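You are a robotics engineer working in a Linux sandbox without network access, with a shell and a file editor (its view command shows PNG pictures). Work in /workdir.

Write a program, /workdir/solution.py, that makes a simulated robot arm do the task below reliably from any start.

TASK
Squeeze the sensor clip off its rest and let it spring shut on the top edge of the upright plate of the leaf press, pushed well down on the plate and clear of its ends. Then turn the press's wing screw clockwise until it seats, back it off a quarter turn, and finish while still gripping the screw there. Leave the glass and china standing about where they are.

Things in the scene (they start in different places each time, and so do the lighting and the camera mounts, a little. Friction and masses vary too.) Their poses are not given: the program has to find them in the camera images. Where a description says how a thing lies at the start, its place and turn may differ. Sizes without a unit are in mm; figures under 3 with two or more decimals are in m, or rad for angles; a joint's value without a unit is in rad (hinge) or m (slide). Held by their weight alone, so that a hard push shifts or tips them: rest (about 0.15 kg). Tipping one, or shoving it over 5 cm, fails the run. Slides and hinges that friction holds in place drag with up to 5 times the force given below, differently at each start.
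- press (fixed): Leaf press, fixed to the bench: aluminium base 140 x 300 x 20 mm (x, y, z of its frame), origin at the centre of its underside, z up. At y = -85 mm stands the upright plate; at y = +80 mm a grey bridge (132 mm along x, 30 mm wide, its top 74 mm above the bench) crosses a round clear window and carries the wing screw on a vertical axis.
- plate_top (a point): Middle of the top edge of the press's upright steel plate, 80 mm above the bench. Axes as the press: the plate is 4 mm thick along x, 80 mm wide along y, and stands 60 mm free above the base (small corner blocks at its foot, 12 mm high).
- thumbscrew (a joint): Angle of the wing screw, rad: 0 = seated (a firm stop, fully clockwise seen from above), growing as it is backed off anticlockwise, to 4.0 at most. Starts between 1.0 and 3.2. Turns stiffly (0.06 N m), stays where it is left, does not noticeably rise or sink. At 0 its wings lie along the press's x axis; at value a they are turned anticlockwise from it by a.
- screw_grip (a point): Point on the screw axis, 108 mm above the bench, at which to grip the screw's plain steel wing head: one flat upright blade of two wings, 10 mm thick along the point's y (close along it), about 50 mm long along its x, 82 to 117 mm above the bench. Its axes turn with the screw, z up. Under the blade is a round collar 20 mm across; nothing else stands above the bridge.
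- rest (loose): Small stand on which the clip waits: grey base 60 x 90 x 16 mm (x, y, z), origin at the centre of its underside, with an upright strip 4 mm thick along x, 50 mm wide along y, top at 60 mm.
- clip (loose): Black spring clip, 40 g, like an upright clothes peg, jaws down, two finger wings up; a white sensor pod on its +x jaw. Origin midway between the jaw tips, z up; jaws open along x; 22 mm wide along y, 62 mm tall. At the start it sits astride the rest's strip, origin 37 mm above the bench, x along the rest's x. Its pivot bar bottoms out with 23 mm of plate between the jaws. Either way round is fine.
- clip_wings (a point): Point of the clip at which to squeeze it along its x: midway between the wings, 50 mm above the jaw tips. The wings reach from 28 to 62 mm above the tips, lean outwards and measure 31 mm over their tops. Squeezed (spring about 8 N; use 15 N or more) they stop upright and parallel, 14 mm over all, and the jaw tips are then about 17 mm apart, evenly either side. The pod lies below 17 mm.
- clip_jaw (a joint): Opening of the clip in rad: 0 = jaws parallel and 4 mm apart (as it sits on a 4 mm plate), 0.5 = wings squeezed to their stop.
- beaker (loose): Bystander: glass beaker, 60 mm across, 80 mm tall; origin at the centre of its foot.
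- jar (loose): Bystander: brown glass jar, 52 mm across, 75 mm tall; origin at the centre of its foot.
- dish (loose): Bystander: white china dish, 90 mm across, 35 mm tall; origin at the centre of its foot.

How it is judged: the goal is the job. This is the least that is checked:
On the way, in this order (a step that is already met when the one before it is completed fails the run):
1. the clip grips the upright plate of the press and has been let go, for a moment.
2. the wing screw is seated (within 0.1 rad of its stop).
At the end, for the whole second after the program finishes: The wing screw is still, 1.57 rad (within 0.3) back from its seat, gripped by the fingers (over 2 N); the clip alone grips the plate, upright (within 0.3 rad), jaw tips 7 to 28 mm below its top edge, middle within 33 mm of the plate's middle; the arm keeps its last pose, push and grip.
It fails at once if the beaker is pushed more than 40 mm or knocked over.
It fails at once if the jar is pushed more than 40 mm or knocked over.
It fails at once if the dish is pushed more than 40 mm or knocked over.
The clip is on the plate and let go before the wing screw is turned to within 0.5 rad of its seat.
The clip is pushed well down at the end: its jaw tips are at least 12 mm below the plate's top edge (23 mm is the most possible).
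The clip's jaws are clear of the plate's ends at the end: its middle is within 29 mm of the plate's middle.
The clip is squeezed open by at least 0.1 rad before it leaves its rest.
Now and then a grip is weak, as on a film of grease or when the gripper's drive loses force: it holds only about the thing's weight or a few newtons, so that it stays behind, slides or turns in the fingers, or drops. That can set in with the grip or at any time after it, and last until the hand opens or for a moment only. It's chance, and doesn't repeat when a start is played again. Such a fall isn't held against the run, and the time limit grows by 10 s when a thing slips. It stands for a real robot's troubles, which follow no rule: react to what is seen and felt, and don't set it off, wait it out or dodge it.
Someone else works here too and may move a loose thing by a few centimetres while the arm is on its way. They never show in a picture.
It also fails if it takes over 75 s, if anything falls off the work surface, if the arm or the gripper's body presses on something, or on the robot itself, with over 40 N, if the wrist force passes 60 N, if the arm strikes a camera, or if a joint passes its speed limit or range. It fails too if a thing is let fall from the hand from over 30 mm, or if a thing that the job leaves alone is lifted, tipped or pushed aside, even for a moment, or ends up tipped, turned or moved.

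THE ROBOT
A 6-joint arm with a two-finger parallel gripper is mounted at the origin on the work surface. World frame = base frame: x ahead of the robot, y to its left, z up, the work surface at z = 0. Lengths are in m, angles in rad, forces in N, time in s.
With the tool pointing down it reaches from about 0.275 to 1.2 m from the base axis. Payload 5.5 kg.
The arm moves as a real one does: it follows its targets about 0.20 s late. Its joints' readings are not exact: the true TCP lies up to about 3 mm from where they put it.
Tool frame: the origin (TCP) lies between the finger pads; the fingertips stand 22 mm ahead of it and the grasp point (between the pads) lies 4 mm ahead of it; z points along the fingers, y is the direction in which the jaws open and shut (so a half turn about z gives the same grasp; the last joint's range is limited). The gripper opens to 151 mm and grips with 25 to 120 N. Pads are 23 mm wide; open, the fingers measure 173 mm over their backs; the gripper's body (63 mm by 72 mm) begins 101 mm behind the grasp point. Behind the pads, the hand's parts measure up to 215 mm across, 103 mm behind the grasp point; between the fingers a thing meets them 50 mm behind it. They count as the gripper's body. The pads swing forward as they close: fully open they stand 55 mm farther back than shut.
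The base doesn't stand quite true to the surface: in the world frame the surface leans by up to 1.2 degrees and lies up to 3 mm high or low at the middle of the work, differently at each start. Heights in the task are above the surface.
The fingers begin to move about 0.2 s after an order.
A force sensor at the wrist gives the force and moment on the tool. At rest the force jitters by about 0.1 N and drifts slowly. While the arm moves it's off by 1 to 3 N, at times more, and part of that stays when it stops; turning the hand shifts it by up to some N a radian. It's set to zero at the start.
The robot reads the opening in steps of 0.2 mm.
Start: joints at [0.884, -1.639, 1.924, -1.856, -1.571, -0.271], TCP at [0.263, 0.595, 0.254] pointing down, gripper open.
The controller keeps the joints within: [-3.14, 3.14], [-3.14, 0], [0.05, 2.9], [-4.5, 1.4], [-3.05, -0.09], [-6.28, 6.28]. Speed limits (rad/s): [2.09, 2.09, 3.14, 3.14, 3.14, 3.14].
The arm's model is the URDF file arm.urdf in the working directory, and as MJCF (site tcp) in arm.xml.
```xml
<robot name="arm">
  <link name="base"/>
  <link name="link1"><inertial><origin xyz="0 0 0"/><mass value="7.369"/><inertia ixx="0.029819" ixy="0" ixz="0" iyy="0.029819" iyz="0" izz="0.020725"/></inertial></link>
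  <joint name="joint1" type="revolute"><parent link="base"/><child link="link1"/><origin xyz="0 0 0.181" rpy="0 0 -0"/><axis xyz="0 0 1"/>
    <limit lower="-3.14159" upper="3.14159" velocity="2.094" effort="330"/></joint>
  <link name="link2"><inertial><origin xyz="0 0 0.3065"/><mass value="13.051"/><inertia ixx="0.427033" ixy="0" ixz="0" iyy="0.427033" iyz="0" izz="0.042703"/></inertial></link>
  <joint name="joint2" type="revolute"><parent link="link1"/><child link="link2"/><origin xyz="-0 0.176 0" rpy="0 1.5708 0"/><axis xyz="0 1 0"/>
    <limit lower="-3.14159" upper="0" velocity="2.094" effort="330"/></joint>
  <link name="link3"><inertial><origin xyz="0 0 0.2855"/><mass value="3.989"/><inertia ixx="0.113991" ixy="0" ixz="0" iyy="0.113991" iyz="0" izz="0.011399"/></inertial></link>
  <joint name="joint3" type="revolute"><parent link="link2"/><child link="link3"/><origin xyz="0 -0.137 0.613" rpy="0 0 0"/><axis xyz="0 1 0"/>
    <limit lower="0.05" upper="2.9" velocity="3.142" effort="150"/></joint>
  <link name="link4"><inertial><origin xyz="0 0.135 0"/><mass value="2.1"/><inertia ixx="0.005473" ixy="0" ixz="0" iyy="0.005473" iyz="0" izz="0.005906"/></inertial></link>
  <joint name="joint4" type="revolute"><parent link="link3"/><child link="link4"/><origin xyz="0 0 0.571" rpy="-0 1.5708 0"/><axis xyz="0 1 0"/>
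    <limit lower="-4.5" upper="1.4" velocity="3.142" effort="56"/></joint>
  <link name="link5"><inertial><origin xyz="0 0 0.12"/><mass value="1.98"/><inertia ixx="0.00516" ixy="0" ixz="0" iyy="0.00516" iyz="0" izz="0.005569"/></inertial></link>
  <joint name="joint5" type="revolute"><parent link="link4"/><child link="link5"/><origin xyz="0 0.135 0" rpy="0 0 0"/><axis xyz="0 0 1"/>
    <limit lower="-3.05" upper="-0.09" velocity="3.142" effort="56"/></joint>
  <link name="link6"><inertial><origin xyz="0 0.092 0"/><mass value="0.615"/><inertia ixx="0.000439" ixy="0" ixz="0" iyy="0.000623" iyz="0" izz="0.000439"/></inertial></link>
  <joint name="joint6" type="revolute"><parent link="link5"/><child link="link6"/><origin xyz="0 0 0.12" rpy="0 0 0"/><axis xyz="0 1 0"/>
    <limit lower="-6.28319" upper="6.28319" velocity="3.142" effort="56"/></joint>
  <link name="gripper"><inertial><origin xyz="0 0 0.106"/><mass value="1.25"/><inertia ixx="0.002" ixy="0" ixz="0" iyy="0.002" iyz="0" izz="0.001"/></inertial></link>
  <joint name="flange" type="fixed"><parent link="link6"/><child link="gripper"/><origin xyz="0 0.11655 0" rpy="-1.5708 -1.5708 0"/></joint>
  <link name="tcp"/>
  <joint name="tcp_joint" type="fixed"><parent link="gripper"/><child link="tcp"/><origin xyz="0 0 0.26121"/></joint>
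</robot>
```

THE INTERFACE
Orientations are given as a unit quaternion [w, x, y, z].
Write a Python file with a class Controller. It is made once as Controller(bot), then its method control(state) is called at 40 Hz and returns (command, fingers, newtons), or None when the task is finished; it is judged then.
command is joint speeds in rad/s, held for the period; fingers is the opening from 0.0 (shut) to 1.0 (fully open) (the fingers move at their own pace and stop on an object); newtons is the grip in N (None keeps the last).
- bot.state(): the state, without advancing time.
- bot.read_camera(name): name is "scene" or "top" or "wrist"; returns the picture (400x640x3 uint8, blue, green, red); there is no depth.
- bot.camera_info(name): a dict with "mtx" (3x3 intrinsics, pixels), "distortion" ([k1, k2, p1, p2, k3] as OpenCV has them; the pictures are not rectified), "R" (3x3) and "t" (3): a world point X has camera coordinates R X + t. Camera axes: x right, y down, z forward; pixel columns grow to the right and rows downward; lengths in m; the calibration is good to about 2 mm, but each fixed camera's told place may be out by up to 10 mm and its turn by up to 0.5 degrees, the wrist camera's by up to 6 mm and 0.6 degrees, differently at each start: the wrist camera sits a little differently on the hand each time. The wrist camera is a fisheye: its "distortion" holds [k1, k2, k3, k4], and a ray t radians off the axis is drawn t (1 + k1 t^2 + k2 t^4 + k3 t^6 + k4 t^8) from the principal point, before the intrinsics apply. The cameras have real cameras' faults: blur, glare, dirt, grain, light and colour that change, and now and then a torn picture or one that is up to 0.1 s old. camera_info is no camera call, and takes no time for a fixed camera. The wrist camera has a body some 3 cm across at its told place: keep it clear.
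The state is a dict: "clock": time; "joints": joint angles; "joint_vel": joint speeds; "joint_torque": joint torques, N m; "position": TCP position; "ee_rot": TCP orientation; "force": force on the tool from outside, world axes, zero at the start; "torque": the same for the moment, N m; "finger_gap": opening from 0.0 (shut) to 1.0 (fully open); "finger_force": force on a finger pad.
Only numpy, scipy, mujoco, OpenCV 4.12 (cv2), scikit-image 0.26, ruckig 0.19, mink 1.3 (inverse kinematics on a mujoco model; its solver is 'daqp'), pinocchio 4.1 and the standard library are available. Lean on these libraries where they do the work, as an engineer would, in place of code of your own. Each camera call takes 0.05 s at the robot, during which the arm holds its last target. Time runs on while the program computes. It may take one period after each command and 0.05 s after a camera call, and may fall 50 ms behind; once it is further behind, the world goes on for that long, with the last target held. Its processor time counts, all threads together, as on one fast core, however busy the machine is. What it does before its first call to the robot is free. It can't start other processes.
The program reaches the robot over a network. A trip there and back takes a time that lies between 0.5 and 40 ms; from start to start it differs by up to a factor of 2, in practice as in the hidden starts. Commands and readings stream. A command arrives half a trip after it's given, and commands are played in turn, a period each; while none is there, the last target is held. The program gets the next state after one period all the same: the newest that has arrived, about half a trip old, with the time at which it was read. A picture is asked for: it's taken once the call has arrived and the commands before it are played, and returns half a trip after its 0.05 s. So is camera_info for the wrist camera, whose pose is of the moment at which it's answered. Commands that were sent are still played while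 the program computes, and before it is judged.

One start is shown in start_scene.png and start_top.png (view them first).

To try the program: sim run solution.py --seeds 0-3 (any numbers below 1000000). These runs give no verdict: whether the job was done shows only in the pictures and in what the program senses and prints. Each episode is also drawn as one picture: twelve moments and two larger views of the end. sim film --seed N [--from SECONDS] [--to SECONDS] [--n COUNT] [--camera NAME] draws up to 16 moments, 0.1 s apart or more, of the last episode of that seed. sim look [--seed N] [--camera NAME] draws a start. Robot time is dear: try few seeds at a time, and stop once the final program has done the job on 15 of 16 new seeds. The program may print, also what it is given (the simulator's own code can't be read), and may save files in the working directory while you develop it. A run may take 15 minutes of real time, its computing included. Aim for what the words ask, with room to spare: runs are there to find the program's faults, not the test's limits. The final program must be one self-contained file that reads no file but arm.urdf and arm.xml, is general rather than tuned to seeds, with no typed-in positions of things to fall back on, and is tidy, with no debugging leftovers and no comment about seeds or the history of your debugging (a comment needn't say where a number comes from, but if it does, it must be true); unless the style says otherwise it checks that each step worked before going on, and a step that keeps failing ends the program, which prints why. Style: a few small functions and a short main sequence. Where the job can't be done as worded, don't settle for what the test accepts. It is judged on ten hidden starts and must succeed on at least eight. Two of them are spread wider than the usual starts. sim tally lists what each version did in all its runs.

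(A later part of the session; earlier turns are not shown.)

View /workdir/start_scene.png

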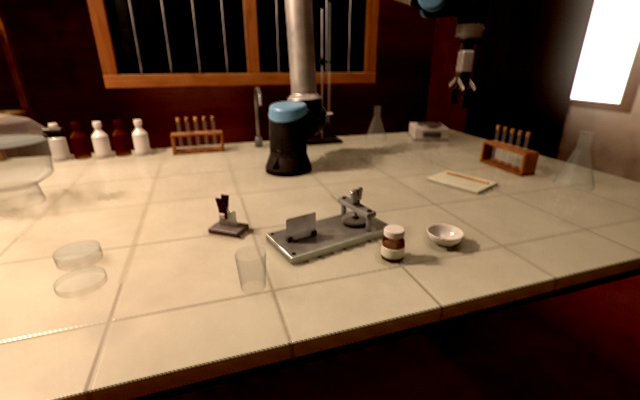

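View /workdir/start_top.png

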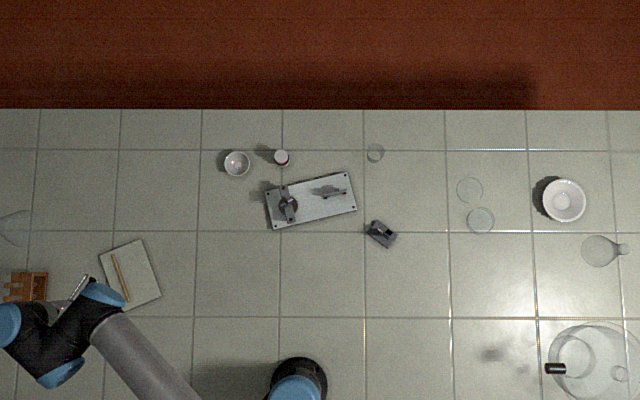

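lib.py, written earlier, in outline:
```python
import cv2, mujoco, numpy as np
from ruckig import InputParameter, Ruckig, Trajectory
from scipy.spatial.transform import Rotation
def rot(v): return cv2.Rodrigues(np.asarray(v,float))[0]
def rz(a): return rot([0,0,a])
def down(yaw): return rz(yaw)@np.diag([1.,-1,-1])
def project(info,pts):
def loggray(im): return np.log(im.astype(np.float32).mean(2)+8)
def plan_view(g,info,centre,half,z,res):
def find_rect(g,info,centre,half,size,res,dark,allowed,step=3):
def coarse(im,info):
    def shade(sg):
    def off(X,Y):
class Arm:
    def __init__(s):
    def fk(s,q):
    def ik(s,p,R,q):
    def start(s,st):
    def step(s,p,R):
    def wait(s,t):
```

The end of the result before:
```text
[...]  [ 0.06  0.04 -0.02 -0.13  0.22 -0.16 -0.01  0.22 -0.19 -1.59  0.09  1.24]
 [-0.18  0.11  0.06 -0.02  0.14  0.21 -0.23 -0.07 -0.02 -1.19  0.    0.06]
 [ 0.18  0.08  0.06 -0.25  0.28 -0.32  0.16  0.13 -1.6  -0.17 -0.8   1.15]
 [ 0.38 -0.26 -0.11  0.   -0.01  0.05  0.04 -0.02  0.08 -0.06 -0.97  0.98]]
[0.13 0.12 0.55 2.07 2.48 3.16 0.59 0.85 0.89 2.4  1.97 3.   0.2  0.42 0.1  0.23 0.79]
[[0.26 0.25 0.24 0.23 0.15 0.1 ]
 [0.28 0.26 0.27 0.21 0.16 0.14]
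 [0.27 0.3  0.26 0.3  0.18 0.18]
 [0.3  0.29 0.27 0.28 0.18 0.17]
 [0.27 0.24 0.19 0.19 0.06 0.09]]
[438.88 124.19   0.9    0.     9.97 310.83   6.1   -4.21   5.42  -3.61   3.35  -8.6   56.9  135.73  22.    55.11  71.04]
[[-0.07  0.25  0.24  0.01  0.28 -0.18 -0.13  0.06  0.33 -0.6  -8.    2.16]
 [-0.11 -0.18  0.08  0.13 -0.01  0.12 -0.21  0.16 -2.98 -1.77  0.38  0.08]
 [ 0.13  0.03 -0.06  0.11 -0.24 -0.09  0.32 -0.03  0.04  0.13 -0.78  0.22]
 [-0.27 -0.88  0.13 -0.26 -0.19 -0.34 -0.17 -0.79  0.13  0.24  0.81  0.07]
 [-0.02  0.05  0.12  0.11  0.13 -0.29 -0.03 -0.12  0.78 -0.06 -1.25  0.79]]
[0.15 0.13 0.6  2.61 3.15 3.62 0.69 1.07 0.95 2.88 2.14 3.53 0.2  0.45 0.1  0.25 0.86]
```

```bash
cd /workdir; cat > v2.py <<'E'
from lib import *
import pickle,glob
def corr(info,m):
    R=rot(m[3:]); return dict(info,R=R@info['R'],t=R@(info['t']-m[:3]))
rows=[]
for f in sorted(glob.glob('d/p1_*')):
    D=pickle.load(open(f,'rb')); x=D['x']; R=rot([x[3],x[4],0])@rz(x[5])
    for z,h in ((.076,.075),(.112,.04)):
      row=[]
      for v in D['v'][:5]:
        a=np.linspace(-h,h,380); X,Y=np.meshgrid(a,.08-a)
        uv=project(corr(v[2],x[6:12]),np.dstack([X,Y,X*0+z])@R.T+x[:3]).astype(np.float32)
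        im=cv2.remap(v[1],uv,None,cv2.INTER_CUBIC); im=cv2.normalize(im,None,0,255,cv2.NORM_MINMAX); cv2.circle(im,(190,190),2,(0,0,255),-1); row.append(im)
      rows.append(np.hstack(row))
cv2.imwrite('m.png',np.vstack(rows))
E
python v2.py
```

View /workdir/m.png

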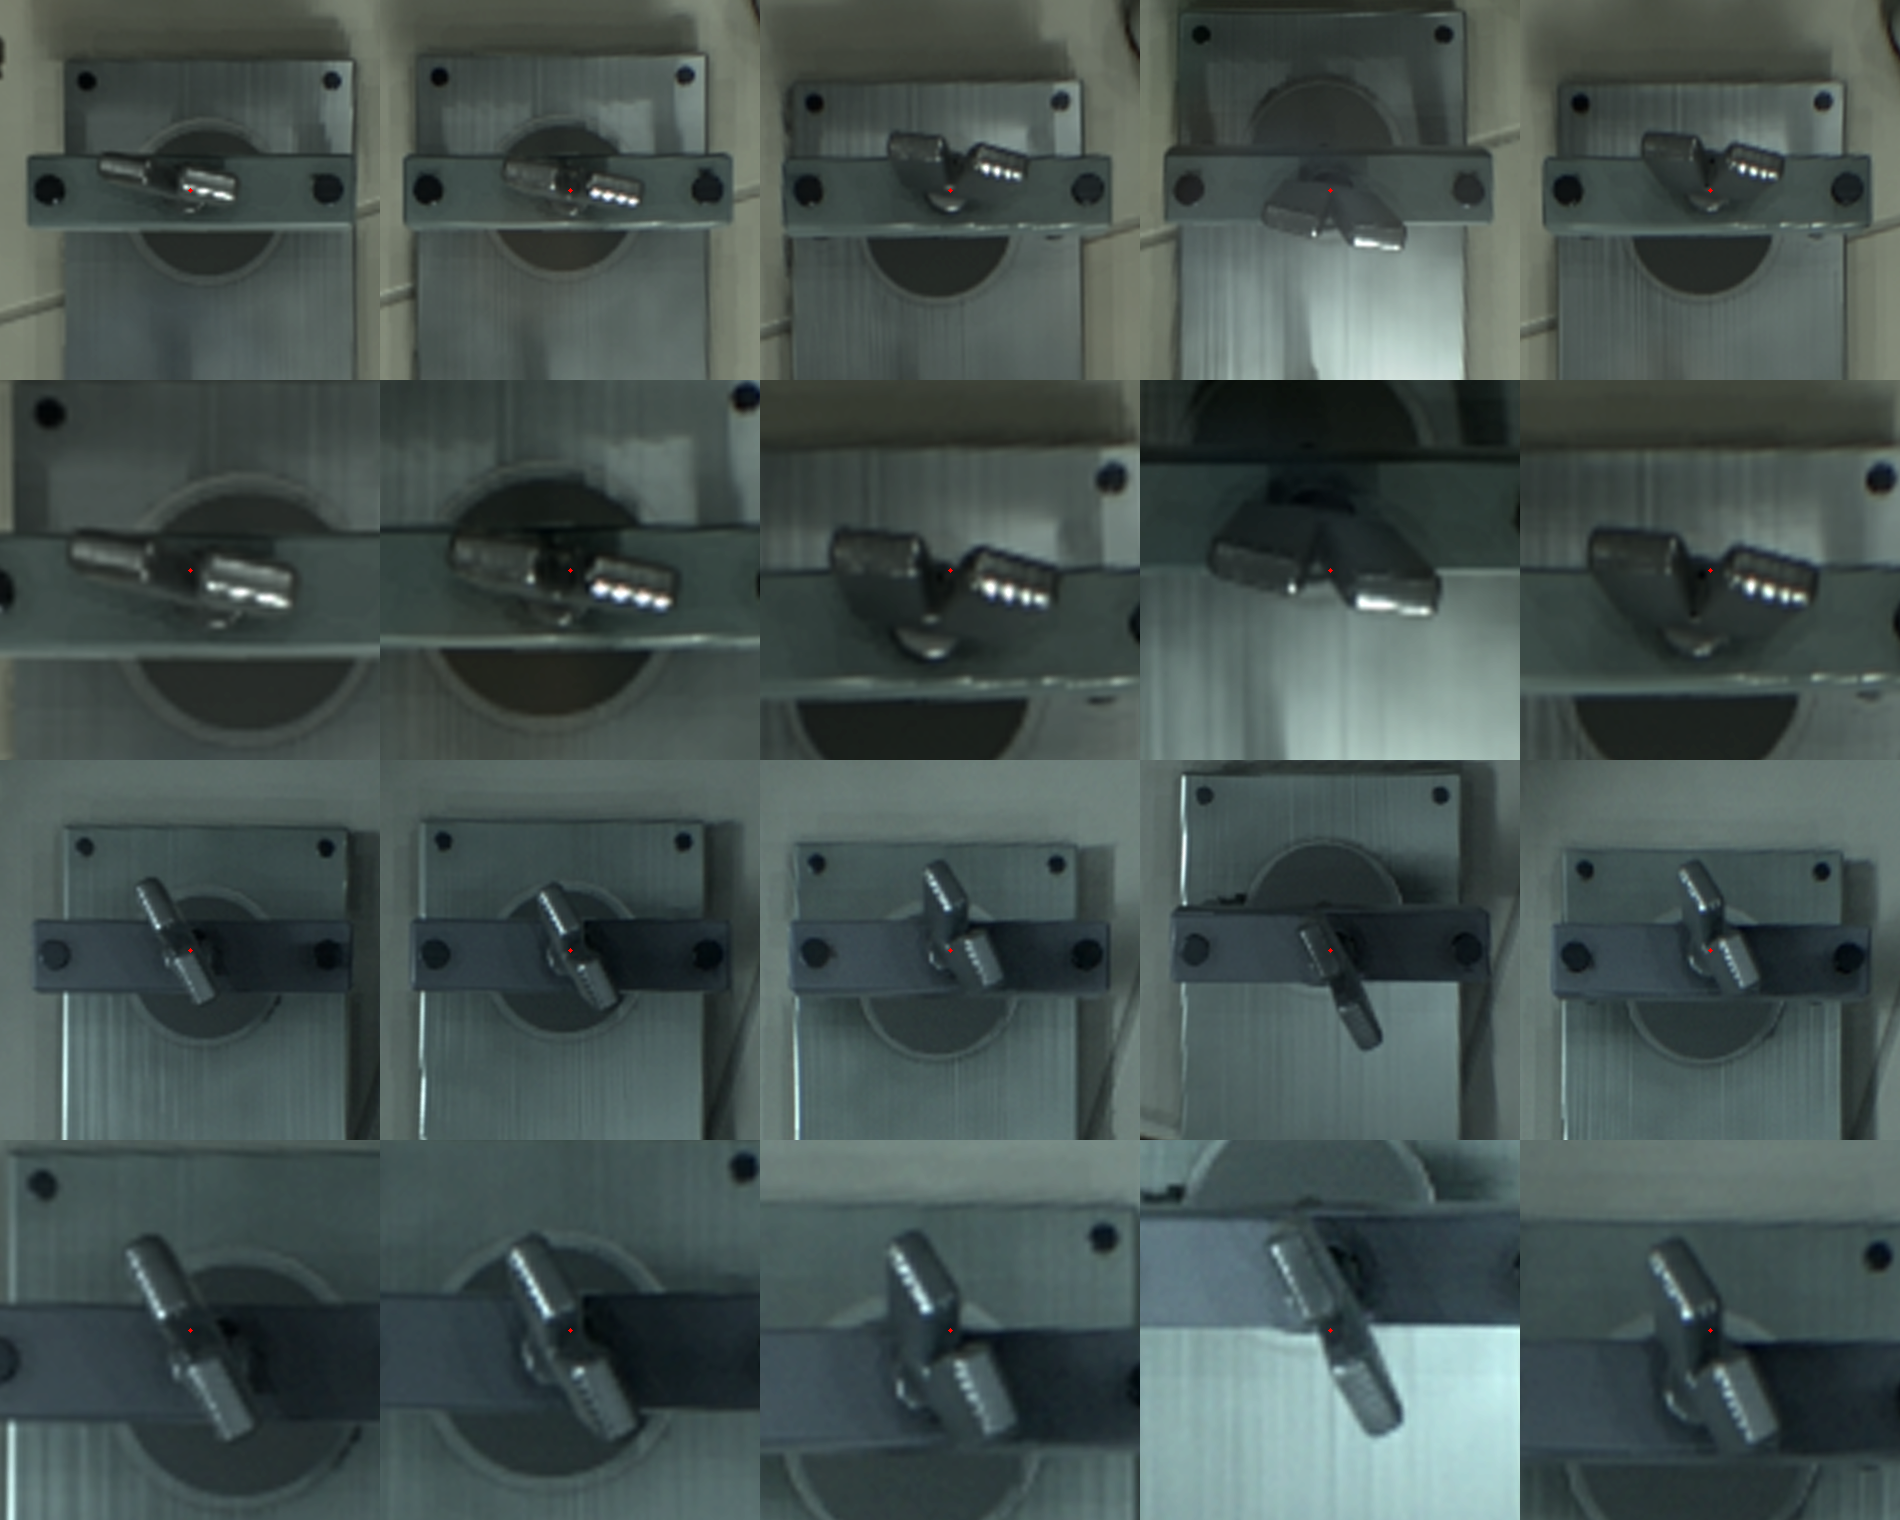

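```bash
cd /workdir; cat > t2.py <<'E'
from lib import *
import pickle,glob,time
from scipy.optimize import least_squares
np.set_printoptions(precision=2,suppress=True,linewidth=150)
def bolts(g): return np.array([[sx*g[0],sy*g[1],g[2]] for sx in(1,-1) for sy in (1,-1)]+[[s*g[3],.08,g[4]] for s in (1,-1)])
G0=np.array([.058,.138,.022,.055,.076]); RAD=[.004]*4+[.006]*2
def corr(info,m):
    R=rot(m[3:]); return dict(info,R=R@info['R'],t=R@(info['t']-m[:3]))
def slopes(P,soft):
    gx,gy=cv2.Sobel(P,-1,1,0,scale=1/4),cv2.Sobel(P,-1,0,1,scale=1/4); m=cv2.magnitude(gx,gy)+soft
    return gx/m,gy/m
def disc(g,info,c,r,half,res):
    P,X,Y=plan_view(g,info,c,half,c[2],res); gx,gy=slopes(P,res*60)
    n=int(r/res)+3; x,y=np.meshgrid(*[np.arange(-n,n+1.)]*2); d=np.hypot(x,y)+1e-9; k=np.exp(-.5*((d*res-r)/.0007)**2); k/=k.sum()*d
    return cv2.filter2D(gx,-1,k*x)+cv2.filter2D(gy,-1,k*y),X,Y
def detect(im,info,pts):
    g=cv2.GaussianBlur(loggray(im),(0,0),.6)
    maps=[cv2.dilate(disc(g,info,p,r,.055,.001)[0],np.ones((5,5))) for p,r in zip(pts,RAD)]; best=(-9,)
    for a in np.radians(np.arange(-5,5.1,1)):
        d=(pts-pts.mean(0))@(rz(a)-np.eye(3)).T
        S=sum(np.roll(m,-np.round(e[1::-1]/.001).astype(int),(0,1)) for m,e in zip(maps,d))
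        _,v,_,uv=cv2.minMaxLoc(S)
        if v>best[0]: best=(v,pts+d+np.r_[(np.array(uv)-len(S)//2)*.001,0])
    out=[]
    for p,r in zip(best[1],RAD):
        S,X,Y=disc(g,info,p,r,.012,.0003); S[np.hypot(X-p[0],Y-p[1])>.005]=0; i=S.argmax()
        out.append([*project(info,np.array([X.flat[i],Y.flat[i],p[2]])),S.flat[i]])
    return np.array(out)
def wing(views,R,o):
    A=np.radians(np.arange(0,180,2)); sc=[]
    for g,info in views:
        c=o+R@[0,.08,.112]; P,X,Y=plan_view(g,info,c,.03,c[2],.0005); gx,gy=slopes(P,.1); X=X-c[0];Y=Y-c[1]; s=[]
        for a in A:
            u=R@[np.cos(a),np.sin(a),0]; al,ac=X*u[0]+Y*u[1],Y*u[0]-X*u[1]
            m=(abs(al)>.008)&(abs(al)<.024)&(abs(ac)<.006)
            s.append(np.mean((gy[m]*u[0]-gx[m]*u[1])**2-.5*(gx[m]*u[0]+gy[m]*u[1])**2))
        sc.append(s)
    return np.array(sc)
if __name__=='__main__':
 for f in sorted(glob.glob('d/p1_*')):
    D=pickle.load(open(f,'rb')); P=D['c'][0]; x0=np.r_[P[1],0,0,0,P[2]]
    W=lambda x,g:bolts(g)@(rot([x[3],x[4],0])@rz(x[5])).T+x[:3]
    V=[D['v'][i] for i in (0,1,2,4,5)]; t=time.time()
    obs=[detect(v[1],v[2],W(x0,G0)) for v in V]
    print(np.array(obs)[...,2],time.time()-t)
    def res(z,free):
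        x,m,g=z[:6],z[6:12],z[12:]
        return np.r_[np.ravel([project(corr(v[2],m),W(x,g))-o[:,:2] for v,o in zip(V,obs)])/.2,m[:3]/.004,m[3:]/.007,(g[4]-.076)/1e-4]
    r=least_squares(res,np.r_[x0,np.zeros(6),G0],args=(1,),loss='soft_l1',x_scale=.001)
    print(r.x*1000); print(r.fun[:60].reshape(5,12)*.2); print(np.sqrt(np.diag(np.linalg.inv(r.jac.T@r.jac)))*1000)
    D['x']=x=r.x; pickle.dump(D,open(f,'wb'))
    sc=wing([(loggray(v[1]),corr(v[2],x[6:12])) for v in D['v'][:6]],rot([x[3],x[4],0])@rz(x[5]),x[:3]); print(sc.argmax(1)*2,sc.max(1),sc.mean(0)[::3])
E
python t2.py
```

```text
[[0.85 0.84 0.83 0.79 0.8  0.8 ]
 [0.84 0.85 0.85 0.82 0.77 0.83]
 [0.81 0.83 0.84 0.83 0.74 0.8 ]
 [0.84 0.87 0.83 0.84 0.75 0.83]
 [0.85 0.79 0.82 0.74 0.8  0.51]] 0.5683310031890869
[ 608.12   65.25   -1.     10.5    -0.34 -287.08   -0.19   -5.58   -2.85    1.49    3.51    0.87   58.08  138.05   22.16   55.27   76.  ]
[[-0.11  0.1   0.09  0.01 -0.01 -0.   -0.12  0.02  0.05 -0.02 -0.07  0.03]
 [-0.06 -0.14  0.04 -0.01  0.09 -0.05 -0.04  0.08  0.02  0.25  0.12  0.08]
 [-0.03  0.03  0.    0.05 -0.17 -0.01  0.08 -0.07  0.13  0.04 -0.27  0.06]
 [-0.07 -0.01  0.04 -0.14  0.02 -0.07 -0.04 -0.02 -0.05 -0.35 -0.04 -0.01]
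 [ 0.07 -0.03  0.04  0.03 -0.01 -0.03  0.01  0.07  0.01 -0.06  0.17  0.04]]
[0.11 0.1  0.49 1.78 2.05 2.43 0.47 0.61 0.73 1.72 1.47 2.34 0.16 0.33 0.53 0.16 0.1 ]
[168 168 170 164 172 170] [0.27 0.15 0.14 0.08 0.12 0.13] [ 0.1   0.08  0.07  0.05  0.04  0.03  0.02  0.02  0.01  0.   -0.   -0.   -0.01 -0.01 -0.01 -0.02 -0.02 -0.02 -0.01 -0.    0.    0.01  0.03  0.05
  0.07  0.1   0.12  0.14  0.15  0.13]
[[0.83 0.82 0.8  0.77 0.74 0.69]
 [0.85 0.83 0.82 0.79 0.74 0.78]
 [0.84 0.85 0.8  0.83 0.79 0.79]
 [0.84 0.85 0.82 0.83 0.78 0.8 ]
 [0.83 0.79 0.75 0.76 0.56 0.39]] 0.5690011978149414
[438.98 123.73  -0.55  -2.09  20.   310.3    4.54  -4.02   0.27  -1.32  -0.17  -9.79  57.94 138.2   22.87  54.99  76.  ]
[[-0.12  0.01 -0.05  0.02  0.11 -0.17  0.03  0.1  -0.03  0.16 -0.01  0.02]
 [ 0.03  0.05 -0.07 -0.16  0.12 -0.02 -0.07  0.04 -0.15 -0.14  0.14  0.1 ]
 [ 0.04 -0.02  0.03  0.08 -0.09  0.04 -0.01  0.04  0.07  0.02 -0.44 -0.05]
 [ 0.02 -0.08  0.01 -0.06 -0.01 -0.11  0.03 -0.02  0.04 -0.1  -0.03  0.08]
 [ 0.05 -0.16  0.03  0.02 -0.07  0.02  0.06  0.1   0.18 -0.13 -0.06  0.64]]
[0.12 0.09 0.67 1.86 2.   2.6  0.46 0.68 0.76 1.86 1.43 2.51 0.16 0.34 0.71 0.16 0.1 ]
[118 120 118 116 118 118] [0.2  0.19 0.21 0.17 0.2  0.06] [ 0.04  0.04  0.04  0.03  0.02  0.01  0.01 -0.   -0.   -0.   -0.   -0.    0.    0.01  0.02  0.04  0.06  0.09  0.12  0.16  0.17  0.15  0.13  0.11
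  0.08  0.06  0.04  0.04  0.05  0.05]
```

```bash
cd /workdir; cat > solution.py <<'E'
"""Move the sensor clip to the leaf press's plate, then seat the wing screw and back it off.

Poses are 4x4 matrices in the robot's frame. Steps are generators: each yields one command
per control period and is sent the next state.
"""
import itertools

import cv2
import mujoco
import numpy as np
from ruckig import InputParameter, Ruckig, Trajectory
from scipy.optimize import least_squares

cv2.setNumThreads(1)

DT = 0.025
JOINT_SPEED = 0.8 * np.array([2.09, 2.09, 3.14, 3.14, 3.14, 3.14])
STROKE = 0.151
PAD_AHEAD = 0.004                       # grasp point ahead of the TCP
WORK_CENTRE, WORK_HALF = np.array([0.6, 0.0, 0.0]), np.array([0.33, 0.48])

PRESS_SIZE, REST_SIZE = (0.14, 0.30, 0.02), (0.06, 0.09, 0.016)
PLATE_TOP, SCREW_GRIP = (0, -0.085, 0.080), (0, 0.080, 0.108)
# The press's six dark bolt heads, as measured in wrist camera pictures.
BOLTS = np.array([[x, y, 0.0225] for x in (0.058, -0.058) for y in (0.138, -0.138)]
                 + [[x, 0.080, 0.076] for x in (0.055, -0.055)])
BOLT_RADII = [0.004] * 4 + [0.006] * 2
CLIP_ON_REST, CLIP_DEPTH, CLIP_GRIP = 0.037, 0.023, 0.051
SQUEEZED, BLADE = 0.014, 0.010


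class Failed(Exception):
    """A step cannot be done; the message says why."""


# ---------------------------------------------------------------- geometry

def pose(xyz=(0, 0, 0), rotvec=(0, 0, 0)):
    T = np.eye(4)
    T[:3, :3], T[:3, 3] = cv2.Rodrigues(np.array(rotvec, float))[0], xyz
    return T


def turn(angle):
    return pose(rotvec=(0, 0, angle))


def rotvec(R):
    return cv2.Rodrigues(np.ascontiguousarray(R[:3, :3]))[0].ravel()


def apply(T, points):
    return np.asarray(points) @ T[:3, :3].T + T[:3, 3]


def heading(T):
    return np.arctan2(T[1, 0], T[0, 0])


def raised(T, height):
    return pose((0, 0, height)) @ T


def distance(A, B):
    return np.linalg.norm(A[:3, 3] - B[:3, 3])


def grid(*axes):
    return np.stack(np.meshgrid(*axes), -1).reshape(-1, len(axes))


def span(half, step):
    return np.arange(-round(half / step), round(half / step) + 1) * step


def box(size, T):
    return apply(T, grid(*[(-s / 2, s / 2) for s in size]))


DOWN = pose(rotvec=(np.pi, 0, 0))


def clip_shape(opening):
    """Wings and jaws of the clip as boxes, at a jaw opening in rad."""
    parts = []
    for side in (turn(0), turn(np.pi)):
        lever = side @ pose((0, 0, 0.026), (0, 0.25 - opening / 2, 0))
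        jaw = side @ pose((0, 0, 0.026), (0, -opening / 2, 0))
        parts += [box((0.003, 0.022, 0.034), lever @ pose((0.0055, 0, 0.019))),
                  box((0.003, 0.022, 0.026), jaw @ pose((0.0035, 0, -0.013)))]
    return parts


# ---------------------------------------------------------------- pictures

class View:
    """A picture, as log brightness, and the camera that took it."""

    def __init__(self, picture, info):
        self.grey = cv2.GaussianBlur(np.log(picture.mean(2, dtype=np.float32) + 8), (0, 0), 0.6)
        self.info = info
        self.told = np.eye(4)
        self.told[:3, :3], self.told[:3, 3] = info["R"], info["t"]
        self.mount = np.eye(4)          # correction to the told camera pose

    def project(self, points):
        c = apply(self.mount @ self.told, points)
        k, mtx = self.info["distortion"], self.info["mtx"]
        r = np.hypot(c[..., 0], c[..., 1]) + 1e-12
        if len(k) == 4:
            t = np.arctan2(r, c[..., 2])
            drawn = t * np.polyval([*k[::-1], 1], t * t)
        else:
            t = r / c[..., 2]
            drawn = t * np.polyval([k[4], k[1], k[0], 1], t * t)
        return c[..., :2] * (drawn / r)[..., None] * np.diag(mtx)[:2] + mtx[:2, 2]

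    def plan(self, frame, half, cell):
        """The picture redrawn on a square of the frame's xy plane, and that square's points."""
        x, y = np.meshgrid(span(half, cell), span(half, cell))
        points = apply(frame, np.dstack([x, y, 0 * x]))
        return sample(self.grey, self.project(points)), points


def sample(image, pixels):
    return cv2.remap(image, pixels.astype(np.float32), None, cv2.INTER_LINEAR,
                     borderMode=cv2.BORDER_REPLICATE)


def slopes(image, soft):
    """Brightness gradient, its length squashed to below 1 so that glare counts little."""
    gx, gy = cv2.Sobel(image, -1, 1, 0, scale=0.25), cv2.Sobel(image, -1, 0, 1, scale=0.25)
    length = cv2.magnitude(gx, gy) + soft
    return gx / length, gy / length


def find_slab(view, size, centre, half, cell, allowed, dark):
    """Best pose and edge score (0..1) of a rectangular slab lying on the bench near centre."""
    plan, points = view.plan(pose(centre + [0, 0, size[2]]), half, cell)
    plan, mask = cv2.GaussianBlur(plan, (0, 0), 0.7), allowed(points).astype(np.uint8)
    mid, (a, b) = len(plan) // 2, [round(s / 2 / cell) for s in size[:2]]
    best = (None, -np.inf)
    for angle in np.arange(0, np.pi, 1.5 / b):
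        M = cv2.getRotationMatrix2D((mid, mid), np.degrees(angle), 1)
        turned = cv2.warpAffine(plan, M, plan.shape, borderMode=cv2.BORDER_REPLICATE)
        gx, gy = slopes(turned, 0.12 if dark else 0.06)
        gx, gy, sign = (gx, gy, -1) if dark else (gx * gx, gy * gy, 1)
        ex, ey = cv2.blur(gx, (1, 2 * b + 1)), cv2.blur(gy, (2 * a + 1, 1))
        sides = np.array([np.roll(ex, -a, 1), sign * np.roll(ex, a, 1),
                          np.roll(ey, -b, 0), sign * np.roll(ey, b, 0)])
        inside = cv2.warpAffine(mask, M, plan.shape, flags=cv2.INTER_NEAREST)
        _, score, _, at = cv2.minMaxLoc((sides.mean(0) + sides.min(0)) / 2 * inside)
        if score > best[1]:
            offset = (cv2.invertAffineTransform(M) @ [*at, 1] - mid) * cell
            best = (pose(centre + [*offset, 0], (0, 0, angle)), score)
    return best


def in_work_area(points):
    return (abs(points - WORK_CENTRE)[..., :2] < WORK_HALF).all(-1)


def find_press(view):
    """Rough pose of the press; the dark window marks its +y end."""
    press, score = find_slab(view, PRESS_SIZE, WORK_CENTRE, 0.6, 0.0035, in_work_area, False)
    if score < 0.2:
        raise Failed("the press is not in the top camera's picture")
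    return min((press, press @ turn(np.pi)),
               key=lambda T: np.median(view.plan(T @ pose((0, 0.08, 0.025)), 0.028, 0.004)[0]))


def find_rest(view, press, centre, half, cell):
    def beside_press(points):
        outside = (abs(apply(np.linalg.inv(press), points))[..., :2] > (0.09, 0.17)).any(-1)
        return outside & in_work_area(points)

    centre = centre - [0, 0, apply(np.linalg.inv(press), centre)[2]]
    return find_slab(view, REST_SIZE, centre, half, cell, beside_press, True)


def disc_scores(view, centre, radius, half, cell):
    """How much each point near centre looks like the middle of a dark disc."""
    plan, points = view.plan(pose(centre), half, cell)
    gx, gy = slopes(plan, 60 * cell)
    x, y = np.meshgrid(*[span(radius + 0.002, cell)] * 2)
    r = np.hypot(x, y) + 1e-9
    ring = np.exp(-0.5 * ((r - radius) / 0.0007) ** 2)
    ring /= ring.sum() * r
    return cv2.filter2D(gx, -1, ring * x) + cv2.filter2D(gy, -1, ring * y), points


def find_bolts(view, press):
    """Pixels of the press's bolt heads, and which of them were seen."""
    rough, cell = apply(press, BOLTS), 0.001
    maps = [cv2.dilate(disc_scores(view, p, r, 0.06, cell)[0], np.ones((5, 5)))
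            for p, r in zip(rough, BOLT_RADII)]
    best = (None, -np.inf)
    for angle in span(0.1, 0.017):
        moved = apply(press @ turn(angle), BOLTS)
        total = sum(np.roll(m, -np.round(d[1::-1] / cell).astype(int), (0, 1))
                    for m, d in zip(maps, moved - rough))
        _, score, _, at = cv2.minMaxLoc(total)
        if score > best[1]:
            best = (moved + [*(np.array(at) - len(total) // 2) * cell, 0], score)
    pixels, seen = [], []
    for centre, radius in zip(best[0], BOLT_RADII):
        scores, points = disc_scores(view, centre, radius, 0.012, 0.0003)
        scores[np.linalg.norm(points - centre, axis=-1) > 0.005] = 0
        pixels.append(view.project(points.reshape(-1, 3)[scores.argmax()]))
        seen.append(scores.max() > 0.45)
    return np.array(pixels), np.array(seen)


def fit_press(views, bolts, rough):
    """Press pose and wrist camera correction that explain the bolts, and the misfit in pixels."""
    def misfit(x):
        points = apply(rough @ pose(x[:3], x[3:6]), BOLTS)
        for view in views:
            view.mount = pose(x[6:9], x[9:])
        return np.concatenate([(view.project(points) - pixels)[seen].ravel()
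                               for view, (pixels, seen) in zip(views, bolts)])

    prior = np.array([0.05, 0.05, 0.004, 0.015, 0.015, 0.2] + [0.004] * 3 + [0.007] * 3)
    x = least_squares(lambda x: np.r_[misfit(x) / 0.2, x / prior], np.zeros(12),
                      loss="soft_l1", x_scale=0.001).x
    return rough @ pose(x[:3], x[3:6]), pose(x[6:9], x[9:]), np.percentile(abs(misfit(x)), 75)


def wing_angle(views, press):
    """Angle of the screw's blade from the press's x axis (0..pi), and its edge score."""
    angles = np.radians(np.arange(0, 180, 2))
    c, s = np.cos(angles)[:, None], np.sin(angles)[:, None]
    x, y = grid(span(0.027, 0.0006), span(0.027, 0.0006)).T
    along, across = abs(x * c + y * s), abs(y * c - x * s)
    wings = (along > 0.008) & (along < 0.024) & (across < 0.006)
    scores = 0
    for view in views:
        plan, _ = view.plan(press @ pose(SCREW_GRIP) @ pose((0, 0, 0.004)), 0.027, 0.0006)
        gx, gy = [g.ravel() for g in slopes(plan, 0.1)]
        edges = (gy * c - gx * s) ** 2 - 0.5 * (gx * c + gy * s) ** 2
        scores += edges.mean(1, where=wings) / len(views)
    return angles[scores.argmax()], scores.max()


def outline(view, boxes, T):
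    """Points on the silhouette of a thing made of boxes, and its outward normals in the picture."""
    corners = [view.project(apply(T, b)).astype(np.float32) for b in boxes]
    orders = [cv2.convexHull(c, returnPoints=False).ravel() for c in corners]
    hulls = [c[order] for c, order in zip(corners, orders)]
    points, normals = [], []
    for b, c, order, hull in zip(boxes, corners, orders, hulls):
        for i, j in zip(order, np.roll(order, -1)):
            edge = c[j] - c[i]
            length = np.linalg.norm(edge)
            count = round(length / 2)
            for u in (np.arange(count) + 0.5) / max(count, 1):
                pixel = (c[i] + u * edge).tolist()
                if all(cv2.pointPolygonTest(h, pixel, True) < -1 for h in hulls if h is not hull):
                    points.append(b[i] + u * (b[j] - b[i]))
                    normals.append([edge[1] / length, -edge[0] / length])
    return np.array(points), np.array(normals, np.float32)


def fit_outline(views, boxes, T, reach, step):
    """Search poses about T (x, y, z and turns, in its frame) for a dark thing's silhouette.

    Returns the best pose and its edge score (0..1).
    """
    reach, step = np.array(reach, float), np.array(step, float)
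    fields = [slopes(view.grey, 0.15) for view in views]
    for _ in range(3):
        moves = grid(*map(span, reach, step))
        scores = 0
        for view, (gx, gy) in zip(views, fields):
            points, normals = outline(view, boxes, T)
            pixels = view.project(apply(T, points))
            shifts = np.array([view.project(apply(T @ pose(e[:3], e[3:]), points)) - pixels
                               for e in 1e-4 * np.eye(6)]) / 1e-4
            moved = pixels + np.tensordot(moves, shifts, 1)
            edges = sample(gx, moved) * normals[:, 0] + sample(gy, moved) * normals[:, 1]
            scores += edges.mean(1) / len(views)
        best = moves[scores.argmax()]
        T = T @ pose(best[:3], best[3:])
        reach, step = np.minimum(reach, step), step / 2
    return T, scores.max()


def clip_on_rest(views, rest):
    """Refined pose of the rest, the pose of the clip on it, and the clip's edge score."""
    base = [box(REST_SIZE, pose((0, 0, REST_SIZE[2] / 2)))]
    rest, _ = fit_outline(views, base, rest, (0.005, 0.005, 0, 0, 0, 0.09), [0.001] * 3 + [0.03] * 3)
    clip, score = fit_outline(views, clip_shape(0)[::2], rest @ pose((0, 0, CLIP_ON_REST)),
                              (0.004, 0.024, 0, 0, 0, 0), [0.001] * 6)
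    return rest, clip, score


# ---------------------------------------------------------------- the arm

class Arm:
    """Moves the TCP's target, works the fingers and takes pictures."""

    def __init__(self, bot):
        self.bot, self.state = bot, bot.state()
        self.model = mujoco.MjModel.from_xml_path("arm.xml")
        self.data = mujoco.MjData(self.model)
        self.joints = np.array(self.state["joints"])
        self.target = self.tcp(self.joints)
        self.opening, self.newtons = STROKE, 25.0
        self.mount = np.eye(4)

    def tcp(self, joints):
        self.data.qpos[:] = joints
        mujoco.mj_kinematics(self.model, self.data)
        T = pose(self.data.site_xpos[0])
        T[:3, :3] = self.data.site_xmat[0].reshape(3, 3)
        return T

    @property
    def actual(self):
        return self.tcp(self.state["joints"])

    @property
    def gap(self):
        return self.state["finger_gap"] * STROKE

    def step(self, target):
        """Send the target on by a small step, over several periods if a joint needs them."""
        joints, jac = self.joints, np.zeros((6, 6))
        for _ in range(3):
            now = self.tcp(joints)
            mujoco.mj_comPos(self.model, self.data)
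            mujoco.mj_jacSite(self.model, self.data, jac[:3], jac[3:], 0)
            error = np.r_[(target - now)[:3, 3], rotvec(target[:3, :3] @ now[:3, :3].T)]
            joints = joints + np.linalg.solve(jac, error)
        low, high = self.model.jnt_range.T
        if np.any(joints < low + 0.02) or np.any(joints > high - 0.02):
            raise Failed("a pose is out of the arm's reach")
        speeds = (joints - self.joints) / DT
        periods = int(np.max(abs(speeds) / JOINT_SPEED)) + 1
        self.joints, self.target = joints, target
        for _ in range(periods):
            self.state = yield speeds / periods, self.opening / STROKE, self.newtons

    def move(self, goal, speed=0.5, spin=2.0, until=None):
        """Go straight to goal; returns True if it was cut short because until() held."""
        start = self.target
        shift, swing = (goal - start)[:3, 3], rotvec(start[:3, :3].T @ goal[:3, :3])
        size = np.array([np.linalg.norm(shift), np.linalg.norm(swing)]) + 1e-6
        limits, path = InputParameter(1), Trajectory(1)
        limits.target_position = [1.0]
        limits.max_velocity = [min((speed, spin) / size)]
        limits.max_acceleration = [min((1.2, 5.0) / size)]
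        limits.max_jerk = [min((10.0, 40.0) / size)]
        Ruckig(1).calculate(limits, path)
        for t in np.arange(DT, path.duration + DT, DT):
            u = path.at_time(min(t, path.duration))[0][0]
            yield from self.step(pose(u * shift) @ start @ pose(rotvec=u * swing))
            if until and until():
                return True
        return False

    def wait(self, seconds):
        """Hold still; returns the mean force and moment of the last tenth of a second."""
        loads = []
        for _ in range(round(seconds / DT)):
            yield from self.step(self.target)
            loads.append(np.r_[self.state["force"], self.state["torque"]])
        return np.mean(loads[-4:], 0)

    def fingers(self, opening, newtons=None):
        """Work the fingers and wait until they stand still."""
        self.opening, self.newtons = opening, newtons or self.newtons
        yield from self.wait(0.3)
        for _ in range(20):
            gap = self.gap
            yield from self.wait(0.15)
            if abs(self.gap - gap) < 0.0003:
                break

    def picture(self, camera):
        """Median of three pictures, against grain and tearing."""
        shots = np.sort([self.bot.read_camera(camera) for _ in range(3)], 0)
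        return View(shots[1], self.bot.camera_info(camera))

    def look(self, goal):
        yield from self.move(goal)
        yield from self.wait(0.45)
        view = self.picture("wrist")
        view.mount = self.mount
        return view

    def nearest(self, frame, grasp):
        """The grasp on frame, or on frame turned half round, whichever needs less turning."""
        return max((frame @ grasp, frame @ turn(np.pi) @ grasp),
                   key=lambda T: np.trace(T[:3, :3].T @ self.target[:3, :3]))


# ---------------------------------------------------------------- the job

CLIP_GRASP = pose((0, 0, CLIP_GRIP + PAD_AHEAD)) @ turn(np.pi / 2) @ DOWN


def survey(arm, rough):
    """Look at the press from three sides; returns its pose and the pictures, and corrects the camera."""
    middle = rough @ pose((0, 0, 0.08))
    if middle[:2, 0] @ middle[:2, 3] < 0:
        middle = middle @ turn(np.pi)   # the tilted look leans away from the robot's base
    views, bolts = [], []
    for angle, tilt, ahead in ((np.pi, 0, 0.06), (np.pi / 2, 0, 0.03), (0, -0.4, 0.05)):
        stand = middle @ turn(angle) @ DOWN @ pose(rotvec=(0, tilt, 0)) @ pose((-ahead, 0.02, -0.08))
        if not views:
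            yield from arm.move(raised(stand @ turn(np.pi / 2), 0.05))
        views.append((yield from arm.look(stand)))
        bolts.append(find_bolts(views[-1], rough))
    press, arm.mount, misfit = fit_press(views, bolts, rough)
    print("press", press[:3, 3], rotvec(press), arm.mount[:3, 3], rotvec(arm.mount), misfit, [b[1].sum() for b in bolts])
    if min(seen.sum() for _, seen in bolts) < 3 or misfit > 0.6:
        raise Failed("the press's bolts cannot be made out")
    return press, views


def pick_clip(arm, press, rest):
    grasp = arm.nearest(rest @ pose((0, 0, CLIP_ON_REST)), CLIP_GRASP)
    side = np.sign(grasp[:2, 1] @ grasp[:2, 3])
    yield from arm.move(raised(arm.target, 0.02))
    first = yield from arm.look(grasp @ pose((-0.06, 0.025 + 0.12 * side, -0.05)))
    rest, s0 = find_rest(first, press, rest[:3, 3], 0.16, 0.0015)
    rest, clip, s1 = clip_on_rest([first], rest)
    print("first", clip[:3, 3], heading(clip), s0, s1)
    second = yield from arm.look(raised(arm.nearest(clip, CLIP_GRASP), 0.01))
    rest, s0 = find_rest(second, press, rest[:3, 3], 0.14, 0.0015)
    rest, clip, s1 = clip_on_rest([first, second], rest)
    print("second", clip[:3, 3], heading(clip), s0, s1, apply(np.linalg.inv(rest), clip[:3, 3]))
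    yield from arm.move(arm.nearest(clip, CLIP_GRASP))
    yield from arm.fingers(0, 30)
    print("gap", arm.gap, arm.state["finger_force"], arm.state["force"])
    yield from arm.look(arm.target)
    yield from arm.move(arm.target @ pose((0, 0, -0.075)), 0.15)
    yield from arm.look(arm.target)


def place_clip(arm, press):
    seat = arm.nearest(press @ pose(PLATE_TOP) @ pose((0, 0, -CLIP_DEPTH)), CLIP_GRASP)
    yield from arm.move(raised(seat, 0.055))
    yield from arm.look(raised(seat, 0.032))
    zero = yield from arm.wait(0.1)
    yield from arm.move(raised(seat, 0.005), 0.025, until=lambda: arm.state["force"][2] - zero[2] > 4)
    hit = yield from arm.move(raised(seat, -0.008), 0.006, until=lambda: arm.state["force"][2] - zero[2] > 4)
    print("seat", hit, (arm.actual - seat)[:3, 3], arm.state["clock"])
    yield from arm.step(arm.actual)
    yield from arm.wait(0.3)
    yield from arm.fingers(0.06)
    arm.opening = STROKE
    yield from arm.look(raised(seat, 0.05))
    yield from arm.look(seat @ pose((-0.06, 0.13, -0.06)))


def work_screw(arm, press, angle):
    axis = press @ pose(SCREW_GRIP) @ pose((0, 0, PAD_AHEAD))
    grasp = arm.nearest(axis @ turn(angle), DOWN)
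    yield from arm.move(raised(grasp, 0.04))
    yield from arm.move(grasp)
    zero = yield from arm.wait(0.4)
    yield from arm.fingers(0, 40)
    print("screw gap", arm.gap, arm.state["force"], arm.state["clock"])
    for _ in range(2):
        yield from arm.move(arm.target @ turn((angle - 0.15) / 2), spin=0.8)
    hit = yield from arm.move(arm.target @ turn(0.4), spin=0.12, until=lambda: arm.state["torque"][2] - zero[5] > 0.6)
    print("seated", hit, heading(np.linalg.inv(press) @ arm.actual), arm.state["clock"])
    yield from arm.move(arm.actual @ turn(-np.pi / 2), spin=0.8)
    yield from arm.wait(0.6)


def job(arm):
    top = arm.picture("top")
    press = find_press(top)
    rest, _ = find_rest(top, press, WORK_CENTRE, 0.55, 0.003)
    press, views = yield from survey(arm, press)
    angle, score = wing_angle(views, press)
    angle = (angle - 0.6) % np.pi + 0.6
    print("wing", angle, score)
    yield from pick_clip(arm, press, rest)
    yield from place_clip(arm, press)
    yield from work_screw(arm, press, angle)


class Controller:
    def __init__(self, bot):
        self.steps, self.started = job(Arm(bot)), False

    def control(self, state):
        try:
            command = self.steps.send(state if self.started else None)
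        except StopIteration:
            return None
        except Failed as reason:
            print("stopped:", reason)
            return None
        self.started = True
        return command
E
cat > rec_tail.py <<'E'

import pickle as _pk, time as _tm, traceback as _tb
np.set_printoptions(precision=4, suppress=True, linewidth=160)
_C, _V = Controller, View.__init__
_LOG = {"st": [], "views": [], "out": []}
_p = print
def print(*a):
    s = "[%.1f] " % (_LOG["st"][-1][0]["clock"] if _LOG["st"] else 0) + " ".join("%.4f" % x if isinstance(x, (float, np.floating)) else str(x) for x in a)
    _LOG["out"].append(s); _p(s)
def _vinit(self, pic, info):
    _V(self, pic, info); _LOG["views"].append((pic, info, _LOG["st"][-1][0] if _LOG["st"] else None))
View.__init__ = _vinit
_fp = fit_press
def fit_press(*a):
    r = _fp(*a); _LOG["press"] = r; return r
class Controller(_C):
    def control(self, state):
        _LOG["st"].append([state, None])
        try: c = _C.control(self, state)
        except Exception: _p(_tb.format_exc()); c = None
        if state["clock"] > 84: c = None
        _LOG["st"][-1][1] = c
        if c is None:
            n = "d/r_%d.pkl" % (_tm.time() * 100 % 1e8); _p("log", n); _pk.dump(_LOG, open(n, "wb"))
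        return c
E
cat > go.sh <<'E'
cat solution.py rec_tail.py > rec.py; sim run rec.py --seeds $1
E
sh go.sh 3
```

```text
seed 3: ran (35.7 s, 0.62 s of it while the program computed)
  peaks (forces smoothed over 0.04 s; joint_speed as a share of its limit): {'wrist_N': 16.61, 'joint_speed': 0.68}
  printed:
    [8.0] press [ 0.4352  0.0469 -0.0068] [ 0.0051 -0.018   0.0568] [ 0.0004  0.0003 -0.0018] [-0.0047 -0.0041 -0.0055] 0.1068 [np.int64(6), np.int64(6), np.int64(5)]
    [8.0] wing 1.6755 0.1359
    [10.6] first [ 0.3557 -0.2455  0.0272] 2.5775 0.3218 0.4938
    [12.2] second [ 0.3499 -0.2441  0.0273] 2.5650 0.3712 0.4140 [0.0002 0.0143 0.037 ]
    [14.1] gap 0.0120 32.0243 [-0.4677  0.0237 15.3924]
    [20.3] seat True [ 0.    -0.     0.002] 20.3000
    [27.4] screw gap 0.0082 [-5.2692  0.2424  8.6719] 27.3917
    [31.5] seated True -0.0113 31.4917
    log d/r_22332737.pkl
seed 3 drawn, picture: /workdir/pics/film_4_3.png
1 run
```

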